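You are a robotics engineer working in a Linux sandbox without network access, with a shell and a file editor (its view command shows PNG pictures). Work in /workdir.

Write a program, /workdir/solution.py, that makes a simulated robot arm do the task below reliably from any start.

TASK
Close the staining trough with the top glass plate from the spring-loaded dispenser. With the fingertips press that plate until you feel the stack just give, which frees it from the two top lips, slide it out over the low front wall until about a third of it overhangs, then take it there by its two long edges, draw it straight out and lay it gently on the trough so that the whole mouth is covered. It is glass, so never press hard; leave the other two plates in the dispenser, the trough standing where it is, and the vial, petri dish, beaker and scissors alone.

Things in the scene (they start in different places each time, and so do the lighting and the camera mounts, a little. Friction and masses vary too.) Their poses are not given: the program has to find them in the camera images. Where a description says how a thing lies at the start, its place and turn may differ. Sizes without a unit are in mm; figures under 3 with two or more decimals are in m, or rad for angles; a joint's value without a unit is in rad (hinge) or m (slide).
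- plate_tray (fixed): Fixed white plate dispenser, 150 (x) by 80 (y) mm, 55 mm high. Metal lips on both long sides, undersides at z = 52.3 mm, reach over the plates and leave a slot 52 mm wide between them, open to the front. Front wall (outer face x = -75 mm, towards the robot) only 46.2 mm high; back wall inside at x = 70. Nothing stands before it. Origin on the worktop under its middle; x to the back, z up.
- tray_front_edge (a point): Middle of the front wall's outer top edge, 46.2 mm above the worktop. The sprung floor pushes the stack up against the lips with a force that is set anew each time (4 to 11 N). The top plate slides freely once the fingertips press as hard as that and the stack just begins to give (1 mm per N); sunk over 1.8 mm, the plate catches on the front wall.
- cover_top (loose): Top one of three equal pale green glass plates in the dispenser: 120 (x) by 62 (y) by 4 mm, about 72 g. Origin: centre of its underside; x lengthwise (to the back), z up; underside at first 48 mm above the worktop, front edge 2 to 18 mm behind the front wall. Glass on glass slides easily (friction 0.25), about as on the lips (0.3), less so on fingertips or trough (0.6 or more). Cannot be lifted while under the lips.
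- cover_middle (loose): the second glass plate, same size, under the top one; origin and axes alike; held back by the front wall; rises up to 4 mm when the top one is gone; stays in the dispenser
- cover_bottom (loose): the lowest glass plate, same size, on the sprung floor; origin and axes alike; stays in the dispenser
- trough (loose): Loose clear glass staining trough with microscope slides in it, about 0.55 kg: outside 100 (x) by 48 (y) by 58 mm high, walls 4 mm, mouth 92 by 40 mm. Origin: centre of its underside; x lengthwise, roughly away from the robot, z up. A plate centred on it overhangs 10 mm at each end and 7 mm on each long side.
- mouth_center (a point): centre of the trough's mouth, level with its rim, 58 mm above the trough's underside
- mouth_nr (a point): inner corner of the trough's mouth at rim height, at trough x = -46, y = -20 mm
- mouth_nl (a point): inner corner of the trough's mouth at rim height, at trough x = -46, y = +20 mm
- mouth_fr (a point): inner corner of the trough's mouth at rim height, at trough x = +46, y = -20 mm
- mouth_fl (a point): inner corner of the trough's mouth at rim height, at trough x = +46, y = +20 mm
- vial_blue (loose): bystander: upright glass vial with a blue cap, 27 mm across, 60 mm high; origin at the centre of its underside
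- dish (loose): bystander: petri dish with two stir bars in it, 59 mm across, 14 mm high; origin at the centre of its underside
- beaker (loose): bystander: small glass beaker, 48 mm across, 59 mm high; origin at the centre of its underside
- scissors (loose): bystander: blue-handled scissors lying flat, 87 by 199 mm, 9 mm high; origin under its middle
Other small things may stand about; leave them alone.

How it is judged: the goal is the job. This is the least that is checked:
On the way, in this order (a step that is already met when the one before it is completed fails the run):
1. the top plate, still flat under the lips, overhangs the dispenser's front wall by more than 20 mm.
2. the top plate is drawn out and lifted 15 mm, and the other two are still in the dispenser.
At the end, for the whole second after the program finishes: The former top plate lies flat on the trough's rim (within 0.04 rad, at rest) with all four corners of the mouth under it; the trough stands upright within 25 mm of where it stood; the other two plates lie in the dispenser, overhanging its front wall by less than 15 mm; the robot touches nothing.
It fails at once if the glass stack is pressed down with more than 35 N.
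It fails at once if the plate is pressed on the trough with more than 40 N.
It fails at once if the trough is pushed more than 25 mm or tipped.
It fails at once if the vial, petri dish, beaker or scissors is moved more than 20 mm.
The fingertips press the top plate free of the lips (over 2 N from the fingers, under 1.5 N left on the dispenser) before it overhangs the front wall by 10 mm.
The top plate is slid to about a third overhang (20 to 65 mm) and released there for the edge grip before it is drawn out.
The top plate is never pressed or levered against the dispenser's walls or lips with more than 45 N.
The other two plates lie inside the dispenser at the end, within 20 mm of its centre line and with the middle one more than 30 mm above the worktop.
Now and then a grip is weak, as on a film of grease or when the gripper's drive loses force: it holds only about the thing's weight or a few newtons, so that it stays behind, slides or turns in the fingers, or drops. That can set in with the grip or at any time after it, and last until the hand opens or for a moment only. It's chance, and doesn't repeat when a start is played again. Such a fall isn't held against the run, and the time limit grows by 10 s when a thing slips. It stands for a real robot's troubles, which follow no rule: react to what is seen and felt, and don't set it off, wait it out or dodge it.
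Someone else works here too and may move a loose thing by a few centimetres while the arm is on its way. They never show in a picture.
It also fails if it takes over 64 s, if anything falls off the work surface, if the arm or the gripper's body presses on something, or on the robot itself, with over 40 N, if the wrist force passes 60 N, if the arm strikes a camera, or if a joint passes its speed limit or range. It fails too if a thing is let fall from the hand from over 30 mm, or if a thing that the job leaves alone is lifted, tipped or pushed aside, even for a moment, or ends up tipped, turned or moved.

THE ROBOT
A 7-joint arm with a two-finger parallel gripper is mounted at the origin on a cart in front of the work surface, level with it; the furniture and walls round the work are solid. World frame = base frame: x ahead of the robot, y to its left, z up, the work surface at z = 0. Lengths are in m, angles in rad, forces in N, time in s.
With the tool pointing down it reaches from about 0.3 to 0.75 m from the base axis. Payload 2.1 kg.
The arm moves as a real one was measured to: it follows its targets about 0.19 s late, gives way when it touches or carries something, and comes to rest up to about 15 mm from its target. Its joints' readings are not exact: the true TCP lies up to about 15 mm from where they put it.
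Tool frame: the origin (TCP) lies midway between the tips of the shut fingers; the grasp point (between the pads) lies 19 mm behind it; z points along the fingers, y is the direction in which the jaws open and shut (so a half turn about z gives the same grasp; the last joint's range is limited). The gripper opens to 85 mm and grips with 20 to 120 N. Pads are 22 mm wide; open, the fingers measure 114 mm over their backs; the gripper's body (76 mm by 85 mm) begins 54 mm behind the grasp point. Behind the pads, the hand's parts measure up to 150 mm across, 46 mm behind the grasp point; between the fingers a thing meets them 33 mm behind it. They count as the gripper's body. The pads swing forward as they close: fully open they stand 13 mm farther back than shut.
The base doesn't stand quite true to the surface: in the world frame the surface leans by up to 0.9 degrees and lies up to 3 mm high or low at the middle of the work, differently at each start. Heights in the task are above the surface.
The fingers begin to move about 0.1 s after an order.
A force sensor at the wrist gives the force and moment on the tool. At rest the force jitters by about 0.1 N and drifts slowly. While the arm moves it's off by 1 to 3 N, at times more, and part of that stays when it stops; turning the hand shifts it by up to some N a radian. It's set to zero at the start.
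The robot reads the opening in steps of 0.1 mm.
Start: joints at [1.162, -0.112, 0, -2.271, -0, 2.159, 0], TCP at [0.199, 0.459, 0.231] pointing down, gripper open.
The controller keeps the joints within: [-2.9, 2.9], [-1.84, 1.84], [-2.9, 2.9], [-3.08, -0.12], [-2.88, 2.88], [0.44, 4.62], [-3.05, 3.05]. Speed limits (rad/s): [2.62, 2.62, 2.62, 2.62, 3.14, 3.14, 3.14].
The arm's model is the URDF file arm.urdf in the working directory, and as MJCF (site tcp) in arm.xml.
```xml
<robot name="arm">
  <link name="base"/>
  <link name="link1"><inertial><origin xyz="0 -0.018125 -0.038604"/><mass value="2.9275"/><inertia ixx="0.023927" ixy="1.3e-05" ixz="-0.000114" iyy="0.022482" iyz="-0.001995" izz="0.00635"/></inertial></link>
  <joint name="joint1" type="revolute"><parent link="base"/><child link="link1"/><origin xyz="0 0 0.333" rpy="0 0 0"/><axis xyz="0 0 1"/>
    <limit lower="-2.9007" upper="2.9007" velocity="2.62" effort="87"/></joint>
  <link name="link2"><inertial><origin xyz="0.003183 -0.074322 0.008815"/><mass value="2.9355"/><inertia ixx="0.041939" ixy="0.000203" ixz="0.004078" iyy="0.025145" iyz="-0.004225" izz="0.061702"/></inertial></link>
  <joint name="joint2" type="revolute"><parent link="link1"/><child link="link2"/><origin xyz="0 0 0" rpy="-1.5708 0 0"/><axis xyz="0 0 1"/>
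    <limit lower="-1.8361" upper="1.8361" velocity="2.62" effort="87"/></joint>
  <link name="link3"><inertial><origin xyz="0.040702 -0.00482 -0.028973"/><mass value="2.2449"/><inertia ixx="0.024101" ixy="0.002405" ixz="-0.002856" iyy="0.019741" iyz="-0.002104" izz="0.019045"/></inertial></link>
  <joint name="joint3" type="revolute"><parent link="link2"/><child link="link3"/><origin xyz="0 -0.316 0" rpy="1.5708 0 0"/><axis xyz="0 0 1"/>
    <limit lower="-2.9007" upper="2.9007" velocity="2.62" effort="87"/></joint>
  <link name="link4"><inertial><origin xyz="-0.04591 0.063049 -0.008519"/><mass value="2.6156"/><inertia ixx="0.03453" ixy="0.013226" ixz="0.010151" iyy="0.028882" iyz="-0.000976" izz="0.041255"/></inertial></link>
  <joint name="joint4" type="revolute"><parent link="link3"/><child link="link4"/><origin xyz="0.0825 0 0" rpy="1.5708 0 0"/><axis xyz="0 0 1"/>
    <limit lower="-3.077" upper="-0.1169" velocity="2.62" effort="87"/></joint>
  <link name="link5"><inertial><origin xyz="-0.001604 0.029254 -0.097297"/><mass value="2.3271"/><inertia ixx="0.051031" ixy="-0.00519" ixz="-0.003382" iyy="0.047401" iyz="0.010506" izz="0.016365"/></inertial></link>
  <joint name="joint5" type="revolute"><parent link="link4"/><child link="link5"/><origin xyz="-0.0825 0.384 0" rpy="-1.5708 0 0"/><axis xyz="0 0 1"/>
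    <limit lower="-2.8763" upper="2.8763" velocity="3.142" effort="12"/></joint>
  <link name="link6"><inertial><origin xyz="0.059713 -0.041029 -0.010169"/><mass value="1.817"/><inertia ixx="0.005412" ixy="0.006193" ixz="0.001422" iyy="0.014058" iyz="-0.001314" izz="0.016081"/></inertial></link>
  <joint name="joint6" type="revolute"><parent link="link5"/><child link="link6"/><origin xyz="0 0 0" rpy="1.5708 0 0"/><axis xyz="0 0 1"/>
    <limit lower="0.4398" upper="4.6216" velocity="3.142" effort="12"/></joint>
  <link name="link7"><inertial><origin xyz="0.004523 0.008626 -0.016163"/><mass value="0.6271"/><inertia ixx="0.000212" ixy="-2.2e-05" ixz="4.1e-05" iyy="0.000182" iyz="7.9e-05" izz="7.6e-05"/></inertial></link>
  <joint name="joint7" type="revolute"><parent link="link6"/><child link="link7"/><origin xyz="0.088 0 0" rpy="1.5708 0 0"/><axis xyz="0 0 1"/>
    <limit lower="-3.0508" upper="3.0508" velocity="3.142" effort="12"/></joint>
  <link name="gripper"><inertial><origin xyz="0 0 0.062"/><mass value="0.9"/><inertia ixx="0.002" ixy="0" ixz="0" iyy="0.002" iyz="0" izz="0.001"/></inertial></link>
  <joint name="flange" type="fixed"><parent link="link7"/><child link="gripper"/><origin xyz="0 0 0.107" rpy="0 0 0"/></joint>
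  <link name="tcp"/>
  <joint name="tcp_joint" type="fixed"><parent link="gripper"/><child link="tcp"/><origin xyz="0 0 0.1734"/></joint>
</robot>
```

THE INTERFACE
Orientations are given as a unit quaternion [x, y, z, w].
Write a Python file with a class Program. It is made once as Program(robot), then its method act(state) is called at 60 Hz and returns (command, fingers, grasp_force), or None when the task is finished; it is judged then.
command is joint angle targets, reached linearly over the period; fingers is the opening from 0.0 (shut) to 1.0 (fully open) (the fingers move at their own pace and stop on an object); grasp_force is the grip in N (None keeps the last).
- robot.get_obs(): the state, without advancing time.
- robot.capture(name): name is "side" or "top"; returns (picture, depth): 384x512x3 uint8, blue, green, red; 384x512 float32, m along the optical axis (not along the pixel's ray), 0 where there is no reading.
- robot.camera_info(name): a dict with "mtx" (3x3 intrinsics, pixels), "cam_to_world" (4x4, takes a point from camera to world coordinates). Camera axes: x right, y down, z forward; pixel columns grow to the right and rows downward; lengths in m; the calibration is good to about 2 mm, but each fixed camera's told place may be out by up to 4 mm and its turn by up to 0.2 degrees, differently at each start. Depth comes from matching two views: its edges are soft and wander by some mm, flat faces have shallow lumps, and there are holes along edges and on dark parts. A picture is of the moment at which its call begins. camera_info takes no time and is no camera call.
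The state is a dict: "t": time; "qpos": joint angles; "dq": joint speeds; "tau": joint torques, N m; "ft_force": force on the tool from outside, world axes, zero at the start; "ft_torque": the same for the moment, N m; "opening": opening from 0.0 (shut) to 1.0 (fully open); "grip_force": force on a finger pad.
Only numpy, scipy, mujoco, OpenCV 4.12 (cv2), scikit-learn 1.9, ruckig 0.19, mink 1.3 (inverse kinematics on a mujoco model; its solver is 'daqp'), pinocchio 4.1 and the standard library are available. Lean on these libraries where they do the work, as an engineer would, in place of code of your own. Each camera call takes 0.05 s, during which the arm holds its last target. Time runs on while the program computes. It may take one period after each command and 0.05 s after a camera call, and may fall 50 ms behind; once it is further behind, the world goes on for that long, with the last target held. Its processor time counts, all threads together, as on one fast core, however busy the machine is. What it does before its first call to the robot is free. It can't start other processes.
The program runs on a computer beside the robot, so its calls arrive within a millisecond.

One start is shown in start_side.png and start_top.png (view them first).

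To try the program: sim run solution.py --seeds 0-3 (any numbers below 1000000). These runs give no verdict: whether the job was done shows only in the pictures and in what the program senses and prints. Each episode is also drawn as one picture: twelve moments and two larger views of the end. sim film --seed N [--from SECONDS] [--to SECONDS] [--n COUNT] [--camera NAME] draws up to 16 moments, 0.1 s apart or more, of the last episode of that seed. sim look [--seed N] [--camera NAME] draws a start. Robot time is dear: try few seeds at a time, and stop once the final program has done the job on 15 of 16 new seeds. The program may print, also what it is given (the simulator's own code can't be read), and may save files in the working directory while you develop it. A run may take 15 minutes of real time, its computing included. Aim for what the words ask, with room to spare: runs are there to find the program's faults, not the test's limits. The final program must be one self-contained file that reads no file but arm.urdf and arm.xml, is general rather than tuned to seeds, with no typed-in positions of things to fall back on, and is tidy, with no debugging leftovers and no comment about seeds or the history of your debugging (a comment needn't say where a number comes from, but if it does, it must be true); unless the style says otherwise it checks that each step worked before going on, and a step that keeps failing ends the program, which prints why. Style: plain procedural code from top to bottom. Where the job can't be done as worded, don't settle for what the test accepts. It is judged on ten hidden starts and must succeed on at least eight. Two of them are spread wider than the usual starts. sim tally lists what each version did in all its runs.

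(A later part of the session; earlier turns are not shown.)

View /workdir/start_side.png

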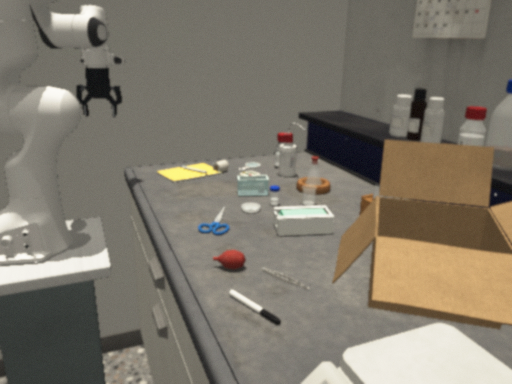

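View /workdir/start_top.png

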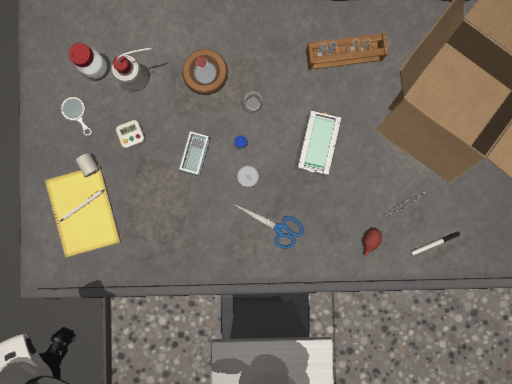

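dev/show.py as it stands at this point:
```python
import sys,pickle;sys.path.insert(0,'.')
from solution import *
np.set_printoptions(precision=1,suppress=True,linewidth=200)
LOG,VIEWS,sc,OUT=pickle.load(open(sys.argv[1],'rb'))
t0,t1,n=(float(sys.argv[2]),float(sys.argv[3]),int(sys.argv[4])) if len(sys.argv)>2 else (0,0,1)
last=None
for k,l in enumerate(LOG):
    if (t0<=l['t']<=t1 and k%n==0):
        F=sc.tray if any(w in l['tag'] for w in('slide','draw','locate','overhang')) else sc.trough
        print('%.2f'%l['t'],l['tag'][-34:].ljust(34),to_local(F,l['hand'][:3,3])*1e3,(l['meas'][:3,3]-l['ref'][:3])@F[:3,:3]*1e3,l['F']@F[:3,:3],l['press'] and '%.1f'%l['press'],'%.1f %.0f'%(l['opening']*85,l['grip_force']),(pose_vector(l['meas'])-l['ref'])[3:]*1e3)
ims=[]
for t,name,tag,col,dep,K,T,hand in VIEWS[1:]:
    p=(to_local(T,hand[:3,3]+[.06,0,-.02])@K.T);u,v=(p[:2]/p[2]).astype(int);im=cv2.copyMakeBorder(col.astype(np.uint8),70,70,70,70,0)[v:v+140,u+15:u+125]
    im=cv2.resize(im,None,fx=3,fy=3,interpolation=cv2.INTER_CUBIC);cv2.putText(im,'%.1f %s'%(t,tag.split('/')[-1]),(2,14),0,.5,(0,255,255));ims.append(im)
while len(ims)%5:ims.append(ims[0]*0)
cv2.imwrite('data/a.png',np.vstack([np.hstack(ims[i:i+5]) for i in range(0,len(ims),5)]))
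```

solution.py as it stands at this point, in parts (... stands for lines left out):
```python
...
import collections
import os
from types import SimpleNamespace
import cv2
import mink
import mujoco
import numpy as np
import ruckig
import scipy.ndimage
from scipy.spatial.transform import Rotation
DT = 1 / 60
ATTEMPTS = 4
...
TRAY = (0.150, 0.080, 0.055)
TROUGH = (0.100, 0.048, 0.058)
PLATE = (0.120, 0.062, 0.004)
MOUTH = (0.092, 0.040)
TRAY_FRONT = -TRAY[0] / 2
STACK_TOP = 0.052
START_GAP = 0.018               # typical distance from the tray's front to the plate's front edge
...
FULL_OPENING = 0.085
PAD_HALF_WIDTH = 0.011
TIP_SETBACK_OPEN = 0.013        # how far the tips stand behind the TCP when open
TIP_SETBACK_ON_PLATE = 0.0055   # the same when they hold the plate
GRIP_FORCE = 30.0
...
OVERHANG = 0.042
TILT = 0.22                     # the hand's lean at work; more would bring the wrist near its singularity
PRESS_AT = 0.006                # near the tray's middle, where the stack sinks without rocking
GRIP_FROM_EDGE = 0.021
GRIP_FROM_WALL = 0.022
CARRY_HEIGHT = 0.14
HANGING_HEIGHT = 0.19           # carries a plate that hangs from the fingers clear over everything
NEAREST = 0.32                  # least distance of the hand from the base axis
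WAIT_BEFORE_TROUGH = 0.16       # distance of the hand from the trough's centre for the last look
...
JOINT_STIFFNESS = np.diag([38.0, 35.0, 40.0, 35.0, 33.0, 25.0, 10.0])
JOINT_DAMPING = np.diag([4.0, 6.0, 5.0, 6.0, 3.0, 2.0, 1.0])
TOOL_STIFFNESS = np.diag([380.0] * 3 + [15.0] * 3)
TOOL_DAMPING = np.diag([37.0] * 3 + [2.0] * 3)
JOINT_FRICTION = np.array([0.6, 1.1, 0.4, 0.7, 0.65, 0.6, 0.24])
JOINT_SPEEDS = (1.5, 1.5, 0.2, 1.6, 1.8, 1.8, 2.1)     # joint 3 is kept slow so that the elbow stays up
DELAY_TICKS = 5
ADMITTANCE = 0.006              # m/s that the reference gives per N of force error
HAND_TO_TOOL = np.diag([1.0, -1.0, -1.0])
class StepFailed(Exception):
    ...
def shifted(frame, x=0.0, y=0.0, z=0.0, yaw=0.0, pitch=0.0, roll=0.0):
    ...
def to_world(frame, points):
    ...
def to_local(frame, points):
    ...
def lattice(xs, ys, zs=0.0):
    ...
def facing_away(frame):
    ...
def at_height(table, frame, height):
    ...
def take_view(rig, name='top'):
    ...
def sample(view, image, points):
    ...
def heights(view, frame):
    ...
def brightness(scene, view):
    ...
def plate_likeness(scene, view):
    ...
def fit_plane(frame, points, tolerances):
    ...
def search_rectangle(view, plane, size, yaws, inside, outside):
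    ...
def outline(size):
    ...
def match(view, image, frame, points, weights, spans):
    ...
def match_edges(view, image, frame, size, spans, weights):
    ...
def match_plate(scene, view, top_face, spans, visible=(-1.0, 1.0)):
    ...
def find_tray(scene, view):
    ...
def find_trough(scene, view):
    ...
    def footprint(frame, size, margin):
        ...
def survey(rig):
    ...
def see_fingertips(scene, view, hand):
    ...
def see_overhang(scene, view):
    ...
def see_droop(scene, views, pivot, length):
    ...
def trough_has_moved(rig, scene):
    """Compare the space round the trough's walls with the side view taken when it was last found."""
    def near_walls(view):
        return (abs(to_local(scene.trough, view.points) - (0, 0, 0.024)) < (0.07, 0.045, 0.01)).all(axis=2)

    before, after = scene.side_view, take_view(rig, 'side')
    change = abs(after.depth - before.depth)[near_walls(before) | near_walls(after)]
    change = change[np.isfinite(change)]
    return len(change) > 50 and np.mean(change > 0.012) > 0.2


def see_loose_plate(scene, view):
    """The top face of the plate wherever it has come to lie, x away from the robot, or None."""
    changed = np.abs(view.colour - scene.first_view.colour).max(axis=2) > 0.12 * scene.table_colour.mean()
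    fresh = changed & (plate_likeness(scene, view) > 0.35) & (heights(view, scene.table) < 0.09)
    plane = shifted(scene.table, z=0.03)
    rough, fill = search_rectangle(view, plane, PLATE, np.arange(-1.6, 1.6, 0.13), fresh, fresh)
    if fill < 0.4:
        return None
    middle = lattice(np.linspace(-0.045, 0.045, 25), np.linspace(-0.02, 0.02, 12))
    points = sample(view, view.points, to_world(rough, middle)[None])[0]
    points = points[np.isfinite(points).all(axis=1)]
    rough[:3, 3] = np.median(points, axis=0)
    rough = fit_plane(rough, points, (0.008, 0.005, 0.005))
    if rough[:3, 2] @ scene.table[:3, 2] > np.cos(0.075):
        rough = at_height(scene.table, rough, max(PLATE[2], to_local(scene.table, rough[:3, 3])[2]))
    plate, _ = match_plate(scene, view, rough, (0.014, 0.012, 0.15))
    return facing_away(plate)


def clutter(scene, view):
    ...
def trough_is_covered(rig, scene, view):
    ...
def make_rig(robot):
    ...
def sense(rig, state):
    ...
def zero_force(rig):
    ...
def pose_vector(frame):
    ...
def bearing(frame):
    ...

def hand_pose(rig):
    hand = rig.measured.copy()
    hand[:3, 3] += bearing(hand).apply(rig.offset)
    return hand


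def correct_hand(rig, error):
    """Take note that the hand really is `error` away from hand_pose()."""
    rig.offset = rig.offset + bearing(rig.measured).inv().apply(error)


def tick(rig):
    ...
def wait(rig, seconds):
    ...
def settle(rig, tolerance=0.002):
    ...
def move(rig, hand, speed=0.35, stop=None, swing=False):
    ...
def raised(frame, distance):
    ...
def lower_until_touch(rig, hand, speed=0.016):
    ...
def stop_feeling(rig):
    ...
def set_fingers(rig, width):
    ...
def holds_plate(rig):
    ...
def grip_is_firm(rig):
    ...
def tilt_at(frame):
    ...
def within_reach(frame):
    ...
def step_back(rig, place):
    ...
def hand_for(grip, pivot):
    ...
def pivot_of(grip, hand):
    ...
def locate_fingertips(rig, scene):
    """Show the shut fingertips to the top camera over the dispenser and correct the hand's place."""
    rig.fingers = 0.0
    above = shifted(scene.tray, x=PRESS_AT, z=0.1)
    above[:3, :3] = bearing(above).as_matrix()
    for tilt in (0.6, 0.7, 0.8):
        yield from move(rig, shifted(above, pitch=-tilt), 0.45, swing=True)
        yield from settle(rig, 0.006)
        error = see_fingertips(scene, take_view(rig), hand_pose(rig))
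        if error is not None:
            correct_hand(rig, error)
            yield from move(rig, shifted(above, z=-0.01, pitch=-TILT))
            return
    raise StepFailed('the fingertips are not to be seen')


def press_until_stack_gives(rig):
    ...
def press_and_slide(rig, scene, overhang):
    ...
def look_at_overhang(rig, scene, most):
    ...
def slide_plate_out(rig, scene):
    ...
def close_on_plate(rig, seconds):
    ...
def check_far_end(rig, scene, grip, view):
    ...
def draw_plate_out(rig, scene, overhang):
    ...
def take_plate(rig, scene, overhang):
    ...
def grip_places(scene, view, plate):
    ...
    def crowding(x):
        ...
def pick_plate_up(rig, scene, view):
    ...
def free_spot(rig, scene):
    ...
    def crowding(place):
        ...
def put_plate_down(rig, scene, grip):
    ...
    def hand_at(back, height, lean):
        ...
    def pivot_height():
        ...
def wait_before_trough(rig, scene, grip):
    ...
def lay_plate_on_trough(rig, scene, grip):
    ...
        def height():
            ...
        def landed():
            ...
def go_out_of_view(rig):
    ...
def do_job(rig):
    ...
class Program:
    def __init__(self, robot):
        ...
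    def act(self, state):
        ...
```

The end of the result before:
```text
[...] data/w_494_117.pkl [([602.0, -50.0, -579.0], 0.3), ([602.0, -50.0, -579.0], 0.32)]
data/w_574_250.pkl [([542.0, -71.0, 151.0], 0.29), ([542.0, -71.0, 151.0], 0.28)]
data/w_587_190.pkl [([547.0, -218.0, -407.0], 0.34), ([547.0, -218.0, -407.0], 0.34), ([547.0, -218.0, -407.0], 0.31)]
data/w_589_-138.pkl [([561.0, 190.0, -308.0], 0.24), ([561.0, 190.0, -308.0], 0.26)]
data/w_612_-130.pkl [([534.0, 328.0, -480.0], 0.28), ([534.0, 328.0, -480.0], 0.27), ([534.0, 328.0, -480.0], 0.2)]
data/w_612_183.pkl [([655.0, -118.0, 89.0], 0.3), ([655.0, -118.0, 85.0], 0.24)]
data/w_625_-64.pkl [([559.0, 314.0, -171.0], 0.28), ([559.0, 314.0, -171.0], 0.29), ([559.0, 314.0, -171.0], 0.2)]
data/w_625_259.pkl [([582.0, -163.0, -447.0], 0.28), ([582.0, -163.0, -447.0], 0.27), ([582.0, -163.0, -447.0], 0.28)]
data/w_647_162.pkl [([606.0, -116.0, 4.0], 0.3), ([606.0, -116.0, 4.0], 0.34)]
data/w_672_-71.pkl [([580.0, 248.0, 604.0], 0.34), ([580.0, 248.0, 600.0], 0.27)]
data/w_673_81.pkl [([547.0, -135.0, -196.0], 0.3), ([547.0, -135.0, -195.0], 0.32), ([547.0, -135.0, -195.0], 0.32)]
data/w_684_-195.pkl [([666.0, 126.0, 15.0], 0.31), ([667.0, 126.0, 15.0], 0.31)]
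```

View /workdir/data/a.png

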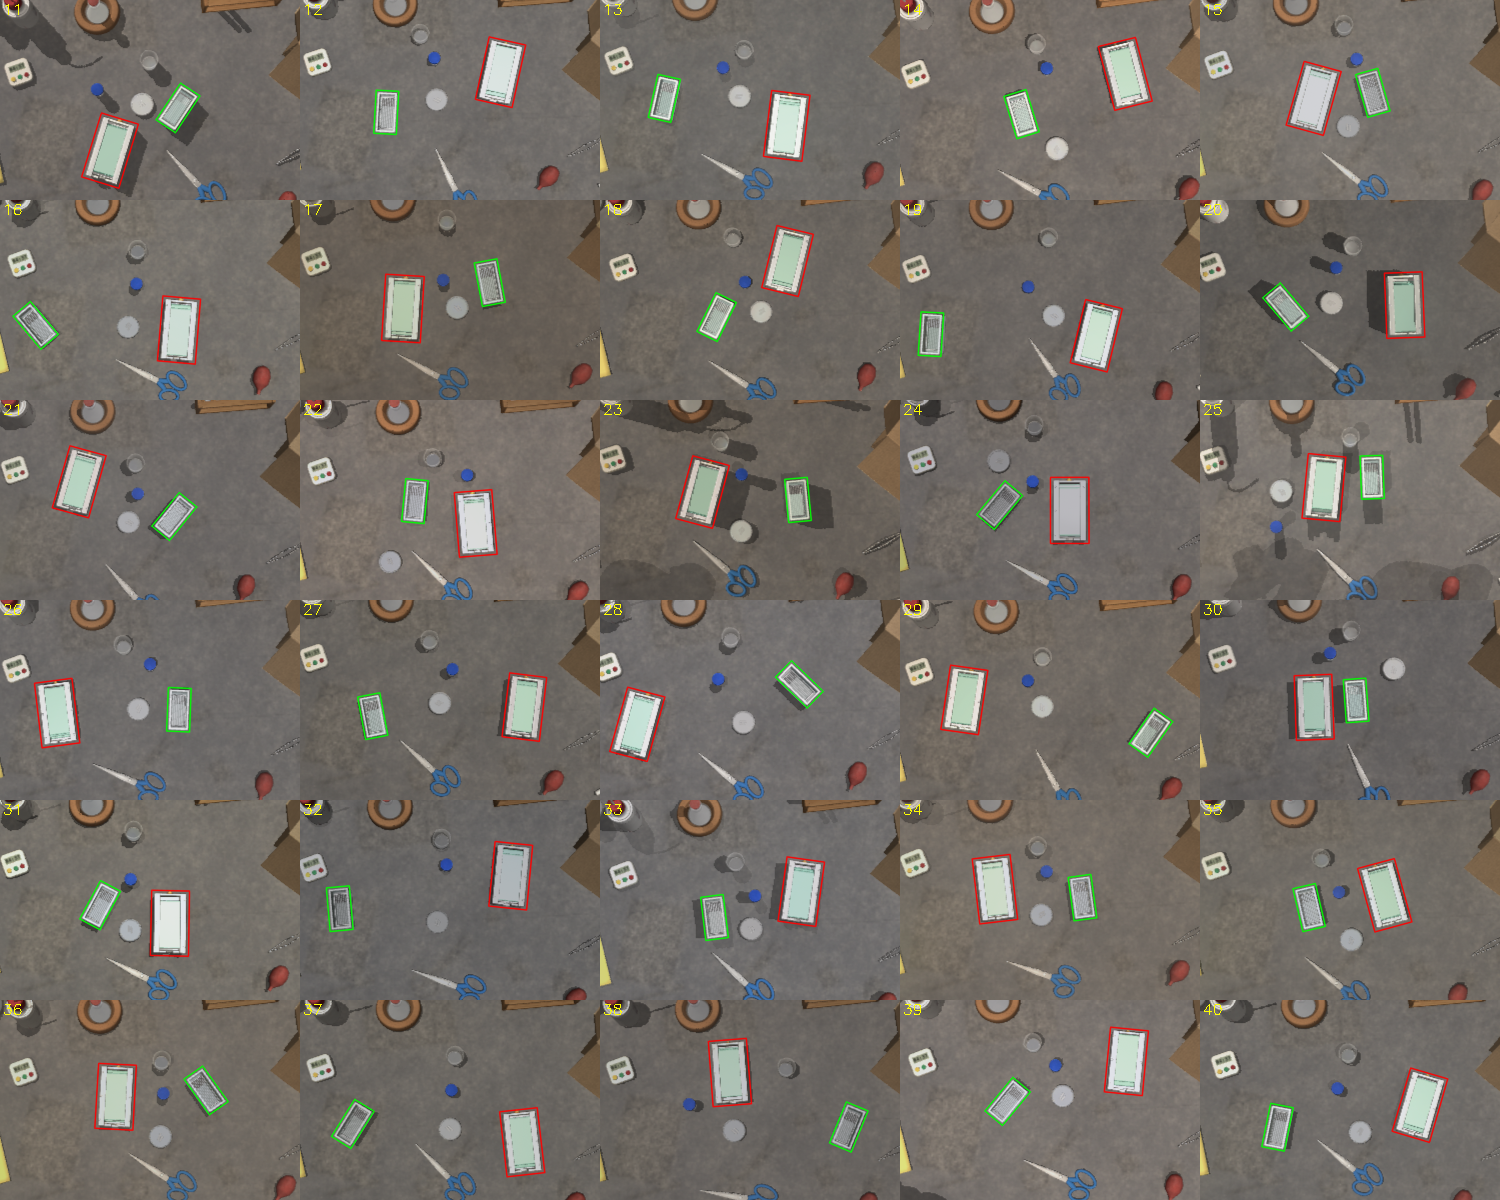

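```bash
cd /workdir; python - <<'E'
s=open('solution.py').read()
a=s.index("    def near_walls(view):");b=s.index("def see_loose_plate")
s=s[:a]+'''    views = scene.side_view, take_view(rig, 'side')
    points = np.array([to_local(scene.trough, view.points) for view in views])
    near_walls = (abs(points - (0, 0, 0.024)) < (0.07, 0.045, 0.01)).all(axis=3).any(axis=0)
    not_hidden = (points[..., 2] < 0.052).all(axis=0)
    change = abs(views[1].depth - views[0].depth)[near_walls & not_hidden]
    return len(change) > 50 and np.mean(change > 0.012) > 0.2


'''+s[b:]
open('solution.py','w').write(s)
E
time sim run dev/w.py --seeds 11,19,24,28,30,25 | grep -v -E 'correct_hand'
```

```text
seed 11: ran (30.8 s, 0.72 s of it while the program computed)
  peaks (forces smoothed over 0.04 s; joint_speed as a share of its limit): {'wrist_N': 6.51, 'joint_speed': 0.49}
  printed:
    0.0       contrast 0.78
    0.0     find_trough [ 601.9  -50.3   -2.4 -579.    -5.9   -2.9]
    0.0     survey [ 494.8  117.1   -3.8 -285.    -4.8   -4.5]
    2.6       contrast 0.82
    8.7 The stack gives at 6.1 N.
    13.5     match_plate (array([ 0.3, -0. ,  0. ]), '0.86')
    13.5 The plate overhangs by 42 mm.
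    19.5     match_plate (array([-1.7,  2.8,  0. ]), '0.84')
    21.8       contrast 0.77
    21.8     find_trough [ 601.9  -50.3   -2.4 -579.    -5.9   -2.9]
    21.8     see_droop 0.036
    21.8     match_plate (array([0., 0., 0.]), '0.72')
    24.3     trough_has_moved False
    29.1     match_plate (array([0.3, 0.5, 0. ]), '0.78')
    29.1     trough_has_moved False
    29.1 The plate lies on the trough with 10 mm to spare round the mouth.
    /workdir/data/w_494_117.pkl
seed 19: ran (32.62 s, 0.59 s of it while the program computed)
  peaks (forces smoothed over 0.04 s; joint_speed as a share of its limit): {'wrist_N': 11.47, 'joint_speed': 0.56}
  printed:
    0.0       contrast 0.72
    0.0     find_trough [527.9 317.5   0.9 -71.   -9.5   9.3]
    0.0     survey [ 516.5 -101.3   -2.9 -261.    -7.5   11. ]
    3.0       contrast 0.81
    9.7 The stack gives at 10.4 N.
    14.5     match_plate (array([ 0. , -0.5,  0. ]), '0.75')
    14.5 The plate overhangs by 42 mm.
    20.6     match_plate (array([-2.3, -2.8,  0. ]), '0.74')
    23.6       contrast 0.74
    23.6     find_trough [527.9 317.5   0.9 -71.   -9.5   9.3]
    23.6     see_droop 0.051
    23.6     match_plate (array([ 2.3,  0.9, -0. ]), '0.66')
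    26.1     trough_has_moved False
    31.0     match_plate (array([-3.2,  5.5,  0. ]), '0.76')
    31.0     trough_has_moved False
    31.0 The plate lies on the trough with 4 mm to spare round the mouth.
    /workdir/data/w_516_-101.pkl
seed 24: ran (31.94 s, 0.81 s of it while the program computed)
  peaks (forces smoothed over 0.04 s; joint_speed as a share of its limit): {'wrist_N': 8.32, 'joint_speed': 0.64}
  printed:
    0.0       contrast 0.50
    0.0     find_trough [ 576.9  158.     4.1 -690.9    3.4   14.9]
    0.0     survey [564.5 -16.7   1.6   4.   -6.9  13.6]
    3.0       contrast 0.88
    8.7 The stack gives at 6.5 N.
    13.6     match_plate (array([ 2.5, -1.2, -0. ]), '0.71')
    13.6 The plate overhangs by 46 mm.
    19.7     match_plate (array([-2.8, -2. , -0. ]), '0.54')
    22.3       contrast 0.51
    22.3     find_trough [ 576.9  158.     4.1 -690.9    3.4   14.9]
    22.3     see_droop 0.167
    22.3     match_plate (array([-5.7,  9.5, -0. ]), '0.52')
    24.4     trough_has_moved False
    30.2     match_plate (array([ 0.5, -2.5,  0. ]), '0.63')
    30.2     trough_has_moved False
    30.2 The plate lies on the trough with 8 mm to spare round the mouth.
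    /workdir/data/w_564_-16.pkl
seed 28: ran (33.87 s, 0.76 s of it while the program computed)
  peaks (forces smoothed over 0.04 s; joint_speed as a share of its limit): {'wrist_N': 8.88, 'joint_speed': 0.53}
  printed:
    0.0       contrast 0.66
    0.0     find_trough [ 638.1 -124.5    6.3  776.    -7.5   -5. ]
    0.0     survey [ 547.6  279.6    6.2 -279.    -8.1    4.1]
    2.3       contrast 0.82
    3.3       contrast 0.79
    10.6 The stack gives at 8.3 N.
    15.3     match_plate (array([ 1.7, -1.5, -0. ]), '0.93')
    15.3 The plate overhangs by 42 mm.
    21.3     match_plate (array([-0. ,  1.2, -0. ]), '0.93')
    25.1       contrast 0.66
    25.1     find_trough [ 638.1 -124.5    6.3  776.    -7.5   -5. ]
    25.1     see_droop -0.027
    25.1     match_plate (array([ 0.5,  1.5, -0. ]), '0.71')
    27.4     trough_has_moved False
    32.2     match_plate (array([ 1.7,  0.8, -0. ]), '0.72')
    32.2     trough_has_moved False
    32.2 The plate lies on the trough with 9 mm to spare round the mouth.
    /workdir/data/w_547_279.pkl
seed 30: ran (29.77 s, 0.68 s of it while the program computed)
  peaks (forces smoothed over 0.04 s; joint_speed as a share of its limit): {'wrist_N': 6.42, 'joint_speed': 0.4}
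  printed:
    0.0       contrast 0.78
    0.0     find_trough [589.3   3.9  -9.2  89.   -8.7  -7.9]
    0.0     survey [570.2 110.4 -10.2  56.   -8.9  -7.6]
    2.7       contrast 0.82
    7.7 The stack gives at 5.7 N.
    12.6     match_plate (array([ 1.2, -0.8, -0. ]), '0.90')
    12.6 The plate overhangs by 39 mm.
    18.8     match_plate (array([-0.8, -3.2,  0. ]), '0.88')
    21.0       contrast 0.76
    21.0     find_trough [589.3   3.9  -9.2  89.   -8.7  -7.9]
    21.0     see_droop 0.020
    21.0     match_plate (array([ 0.8, -0.5,  0. ]), '0.81')
    23.2     trough_has_moved False
    28.0     match_plate (array([2.3, 2.5, 0. ]), '0.85')
    28.0     trough_has_moved False
    28.0 The plate lies on the trough with 8 mm to spare round the mouth.
    /workdir/data/w_570_110.pkl
seed 25: ran (31.64 s, 0.78 s of it while the program computed)
  peaks (forces smoothed over 0.04 s; joint_speed as a share of its limit): {'wrist_N': 9.2, 'joint_speed': 0.41}
  printed:
    0.0       contrast 0.66
    0.0     find_trough [655.1 -53.2  -2.2  54.   13.7  -5.4]
    0.0     survey [626.6  68.5  -2.6 -75.   12.9  -7.1]
    2.9       contrast 0.61
    9.5 The stack gives at 8.7 N.
    14.4     match_plate (array([ 3.2, -1.7, -0. ]), '0.73')
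    14.4 The plate overhangs by 39 mm.
    20.6     match_plate (array([-0.5, -2.8, -0. ]), '0.74')
    22.8       contrast 0.57
    22.8     find_trough [655.6 -53.2  -2.2  58.   13.7  -5.3]
    22.8     see_droop 0.029
    22.8     match_plate (array([ 0.7, -1.2, -0. ]), '0.64')
    25.1     trough_has_moved False
    29.9     match_plate (array([ 2.,  2., -0.]), '0.74')
    29.9     trough_has_moved False
    29.9 The plate lies on the trough with 7 mm to spare round the mouth.
    /workdir/data/w_626_68.pkl
seed 11 drawn, picture: /workdir/pics/film_71_11.png
seed 19 drawn, picture: /workdir/pics/film_71_19.png
seed 24 drawn, picture: /workdir/pics/film_71_24.png
seed 25 drawn, picture: /workdir/pics/film_71_25.png
seed 28 drawn, picture: /workdir/pics/film_71_28.png
seed 30 drawn, picture: /workdir/pics/film_71_30.png
6 run

real	3m29.238s
user	0m0.050s
sys	0m0.012s
```

```bash
cd /workdir; python dev/show.py data/w_564_-16.pkl 24 28.5 12 | cut -c1-150; cp data/a.png data/c.png; python dev/show.py data/w_547_279.pkl; cp data/a.png data/d.png;  python dev/show.py data/w_626_68.pkl; cp data/a.png data/e.png; python dev/show.py data/w_516_-101.pkl 23 30 12 | cut -c1-150; python -c "
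import cv2,numpy as np
c,d,e,a=[cv2.imread(f'data/{n}.png') for n in 'cdea']
cv2.imwrite('data/b.png',np.vstack([c[:420],a[:420],np.hstack([d[:420,330:990],e[:420,330:660],a[420:840,660:990],c[420:840,660:990]])]))"
```

View /workdir/data/b.png

```text
24.12 lay_plate_on_trough/move           [-27.4  -0.9  80.4] [ 1.  -1.7  0.8] [-0.6 -0.1 -1.4] None 60.3 34 [-0.2  1.1 -4.3]
24.32 lay_plate_on_trough/settle/wait    [-28.7   0.1  78.9] [-0.2 -0.7 -0.7] [ 0.2  0.7 -0.9] None 60.3 34 [ 2.2  1.4 -2.4]
24.62 lay_plate_on_trough/move           [-29.    0.8  79. ] [-0.5 -0.  -0.5] [-0.1 -0.1 -0. ] None 60.3 34 [ 3.   1.  -0.9]
24.82 lay_plate_on_trough/move           [-29.    0.8  79. ] [-0.5  0.1  0.9] [-0.1 -0.1  0.2] None 60.3 34 [ 3.   0.9 -0.7]
25.02 lay_plate_on_trough/move           [-29.3   0.8  76.8] [-0.9  0.1  1.7] [-0.2 -0.4  0.2] None 60.3 34 [ 2.5  1.5 -0.3]
25.22 lay_plate_on_trough/move           [-29.6   0.9  73.6] [-1.1  0.3  1.5] [-0.1 -0.1  0.1] None 60.3 34 [1.6 2.3 0.2]
25.42 lay_plate_on_trough/move           [-29.7   1.1  70.4] [-1.2  0.5  1.3] [ 0.1 -0.  -0.6] None 60.3 34 [0.8 2.7 0.6]
25.62 lay_plate_on_trough/move           [-29.5   1.   67.4] [-1.1  0.5  1.3] [-0.  -0.3  0.3] None 60.3 34 [0.5 2.2 0.6]
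25.82 lay_plate_on_trough/move           [-29.2   0.9  64.4] [-0.7  0.4  1.3] [-0.1  0.   0.5] None 60.3 34 [0.3 1.7 0.6]
26.02 lay_plate_on_trough/move           [-29.    0.8  61.4] [-0.6  0.3  1.3] [-0.1 -0.   0.2] None 60.3 34 [0.1 1.3 0.6]
26.22 lay_plate_on_trough/move           [-28.9   0.7  58.4] [-0.5  0.3  1.3] [-0.1 -0.6  0.2] None 60.3 34 [0.1 1.1 0.5]
26.42 lay_plate_on_trough/move           [-28.4   1.3  56.6] [0.  0.9 2.5] [ 0.1 -0.3  1.1] None 60.3 34 [ 0.  -0.9  2.8]
26.62 lay_plate_on_trough/move           [-27.9   1.8  55.5] [0.5 1.5 4.4] [-0.4  0.   2.3] None 60.3 34 [-0.1 -2.6  4.7]
26.82 lay_plate_on_trough/move           [-27.8   2.2  53.6] [0.6 1.9 5.5] [0.1 0.  2.6] None 60.3 34 [ 0.  -3.7  6.1]
27.02 lay_plate_on_trough/move           [-28.1   2.1  50. ] [0.3 1.9 4.9] [-0.6  0.2  2.6] None 60.3 32 [ 0.7 -3.   5.7]
27.22 lay_plate_on_trough/move           [-28.    2.6  48.2] [0.4 2.4 6.1] [-0.6 -0.4  4.8] None 60.3 32 [ 0.1 -3.6  7.4]
27.42 lay_plate_on_trough/wait           [-27.8   2.9  48. ] [0.6 2.7 6.1] [-0.8 -0.6  7. ] 3.5 60.3 32 [-0.8 -4.6  8.7]
27.62 lay_plate_on_trough/wait           [-27.8   3.   47.9] [0.6 2.7 1.3] [-0.8 -0.5  9. ] 3.5 60.3 33 [-0.9 -4.6  8.8]
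27.82 lay_plate_on_trough/wait           [-27.7   3.1  48. ] [ 0.7  2.8 -3.4] [-0.8 -0.5  7.3] 3.5 60.3 32 [-0.9 -4.8  9. ]
28.02 lay_plate_on_trough/wait           [-27.7   2.7  48.6] [ 0.7  2.4 -6.6] [-0.1  0.3  2. ] 1.0 60.3 32 [-1.1 -4.3  7.3]
28.22 y_plate_on_trough/set_fingers/wait [-27.8   0.8  50.3] [0.6 0.5 0.6] [0.1 0.1 0.8] None 60.3 32 [-1.8 -2.3  0.6]
28.42 y_plate_on_trough/set_fingers/wait [-28.2  -0.8  47.1] [ 0.2 -1.1 -2.6] [-0.2 -0.1  0.7] None 73.0 0 [-2.1 -0.2 -3. ]
0.00 locate_fingertips/move             [-382.9   76.7  226.5] [-0. -0.  0.] [0. 0. 0.] None 84.9 0 [0. 0. 0.]
0.00 locate_fingertips/move             [-458.9  355.2  229.1] [-0.  0.  0.] [0. 0. 0.] None 84.9 0 [0. 0. 0.]
23.12 _on_trough/wait_before_trough/move [-150.4   -8.8  122.4] [ 3.8 -5.   0. ] [0.5 1.2 0.6] None 60.6 35 [-6.7  3.  11. ]
23.32 ugh/wait_before_trough/settle/wait [-157.9    5.2  122.4] [-1.9  5.2 -0. ] [-0.1  0.6 -0.7] None 60.6 35 [-3.7 -0.9 11.3]
23.52 ugh/wait_before_trough/settle/wait [-158.2    3.8  121.9] [-2.1  3.8 -0.6] [ 0.3 -0.2 -0.9] None 60.6 35 [-0.7 -0.5  5.1]
24.13 lay_plate_on_trough/move           [-157.8    4.1  121.9] [-6.6  3.3  0.8] [-0.1  0.1 -1. ] None 60.6 35 [-1.9 -7.4  4.1]
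24.33 lay_plate_on_trough/move           [-139.6    0.2  118.3] [-20.1  -0.5   6. ] [-1.4  0.1 -2. ] None 60.6 35 [ -9.8 -28.8  -0.3]
24.53 lay_plate_on_trough/move           [-94.2  -1.1 106.9] [-22.5  -1.6   7.7] [-0.2  0.3 -2.1] None 60.6 35 [-11.7 -31.9  -3. ]
24.73 lay_plate_on_trough/move           [-49.7   0.1  96.3] [-7.3 -0.4  5.2] [ 3.   0.1 -2.2] None 60.6 35 [ -7.6 -20.8  -2.8]
24.93 lay_plate_on_trough/move           [-33.9   0.4  92.2] [ 4.8 -0.2  2.2] [ 1.2  0.  -0.9] None 60.6 35 [ -5.3 -12.2  -0.3]
25.13 lay_plate_on_trough/move           [-34.7  -0.1  90.2] [ 4.  -0.7  5. ] [ 0.1  0.1 -0.4] None 60.6 35 [-5.5 -6.3 -0. ]
25.33 lay_plate_on_trough/move           [-36.8  -1.7  77.7] [ 2.  -2.2  6.7] [ 0.3  0.6 -1.2] None 60.6 35 [-4.7  1.  -4.3]
25.53 lay_plate_on_trough/move           [-38.   -2.2  65.7] [ 0.9 -2.6 -0.3] [-0.3  0.  -2. ] None 60.6 35 [-3.9  2.3 -4.2]
25.73 lay_plate_on_trough/settle/wait    [-37.6  -1.9  65.3] [ 1.4 -2.3 -0.7] [ 0.1 -0.1 -0.9] None 60.6 35 [-3.3  0.5 -2.8]
25.93 lay_plate_on_trough/settle         [-37.4  -1.5  65.4] [ 1.5 -1.9 -0.6] [ 0.1  0.  -0.9] None 60.6 35 [-2.6 -0.4 -1.9]
26.23 lay_plate_on_trough/move           [-37.7  -0.6  65.5] [ 1.2 -1.  -0.5] [ 0.1 -0.1 -0.1] None 60.6 35 [-1.3 -0.8 -0.9]
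26.43 lay_plate_on_trough/move           [-37.8  -0.4  65.5] [ 1.1 -0.8  0.6] [ 0.1 -0.1 -0.1] None 60.6 35 [-1.  -0.8 -0.8]
26.63 lay_plate_on_trough/move           [-38.5  -0.7  64.5] [ 0.5 -1.   2.5] [ 0.1 -0.2  0.3] None 60.6 35 [-0.7 -0.5 -0.8]
26.83 lay_plate_on_trough/move           [-38.9  -0.6  61.2] [ 0.1 -0.9  2.2] [0.3 0.4 0.1] None 60.6 35 [-0.1  0.3 -0.9]
27.03 lay_plate_on_trough/move           [-39.2  -0.5  57.3] [-0.2 -0.8  1.3] [ 0.2 -0.3 -0. ] None 60.6 35 [ 0.3  0.9 -0.9]
27.23 lay_plate_on_trough/move           [-39.4  -0.3  54.1] [-0.3 -0.5  1.1] [ 0.2 -0.3  0.2] None 60.6 35 [ 0.8  1.2 -0.7]
27.43 lay_plate_on_trough/move           [-39.6  -0.1  51.2] [-0.5 -0.3  1.2] [ 0.1  0.3 -0.2] None 60.6 35 [ 1.3  1.4 -0.4]
27.63 lay_plate_on_trough/move           [-39.8   0.1  48.3] [-0.7 -0.   1.3] [ 0.3 -0.2 -0.2] None 60.6 35 [ 1.7  1.6 -0.1]
27.83 lay_plate_on_trough/move           [-40.    0.2  45.2] [-0.8  0.1  1.2] [-0.1 -0.2  0.1] None 60.6 35 [2.  1.9 0. ]
28.03 lay_plate_on_trough/wait           [-39.6   0.7  43.7] [-0.5  0.6  2.1] [ 0.2 -0.3  1.6] 3.5 60.6 35 [2.3 0.2 1.6]
28.23 lay_plate_on_trough/wait           [-39.6   0.8  43.6] [-0.5  0.7  1.2] [-0.4 -0.7  4.8] 3.5 60.6 35 [ 2.4 -0.1  1.8]
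28.43 lay_plate_on_trough/wait           [-39.6   0.8  43.6] [-0.4  0.7 -0.1] [-0.1 -0.7  4.1] 3.5 60.6 35 [ 2.4 -0.1  1.8]
28.63 lay_plate_on_trough/wait           [-39.4   1.3  43.8] [-0.3  1.1 -1.7] [ 0.2 -0.2  0.2] 1.0 60.6 35 [ 2.6 -0.7  2.2]
28.83 y_plate_on_trough/set_fingers/wait [-39.6   1.7  43.7] [-0.4  1.6 -0.3] [ 0.  -1.   0.8] None 60.6 35 [ 2.5 -0.6  2.3]
29.03 y_plate_on_trough/set_fingers/wait [-37.9   3.   44.7] [1.2 2.9 0.7] [ 0.5 -0.1  0.8] None 73.0 0 [ 2.  -3.2  4.2]
29.23 step_back/move                     [-37.9   3.   44.7] [ 1.2  2.8 -0.1] [ 0.  -0.2  0.7] None 73.0 0 [ 1.5 -3.2  4.2]
29.43 step_back/move                     [-36.4   4.   51.3] [ 1.9  2.3 -9.5] [-0.6 -0.4 -0.1] None 73.0 0 [ 0.3 -6.5  5.6]
29.63 step_back/move                     [-35.2   4.3  74.5] [ 2.4  1.  -3.9] [0.  0.  0.5] None 73.0 0 [-1.8 -9.6  5.2]
29.83 step_back/move                     [-36.    3.6  82.6] [1.7 0.1 2.8] [ 0.2 -0.3  1.2] None 73.0 0 [-3.5 -6.7  3.3]
```

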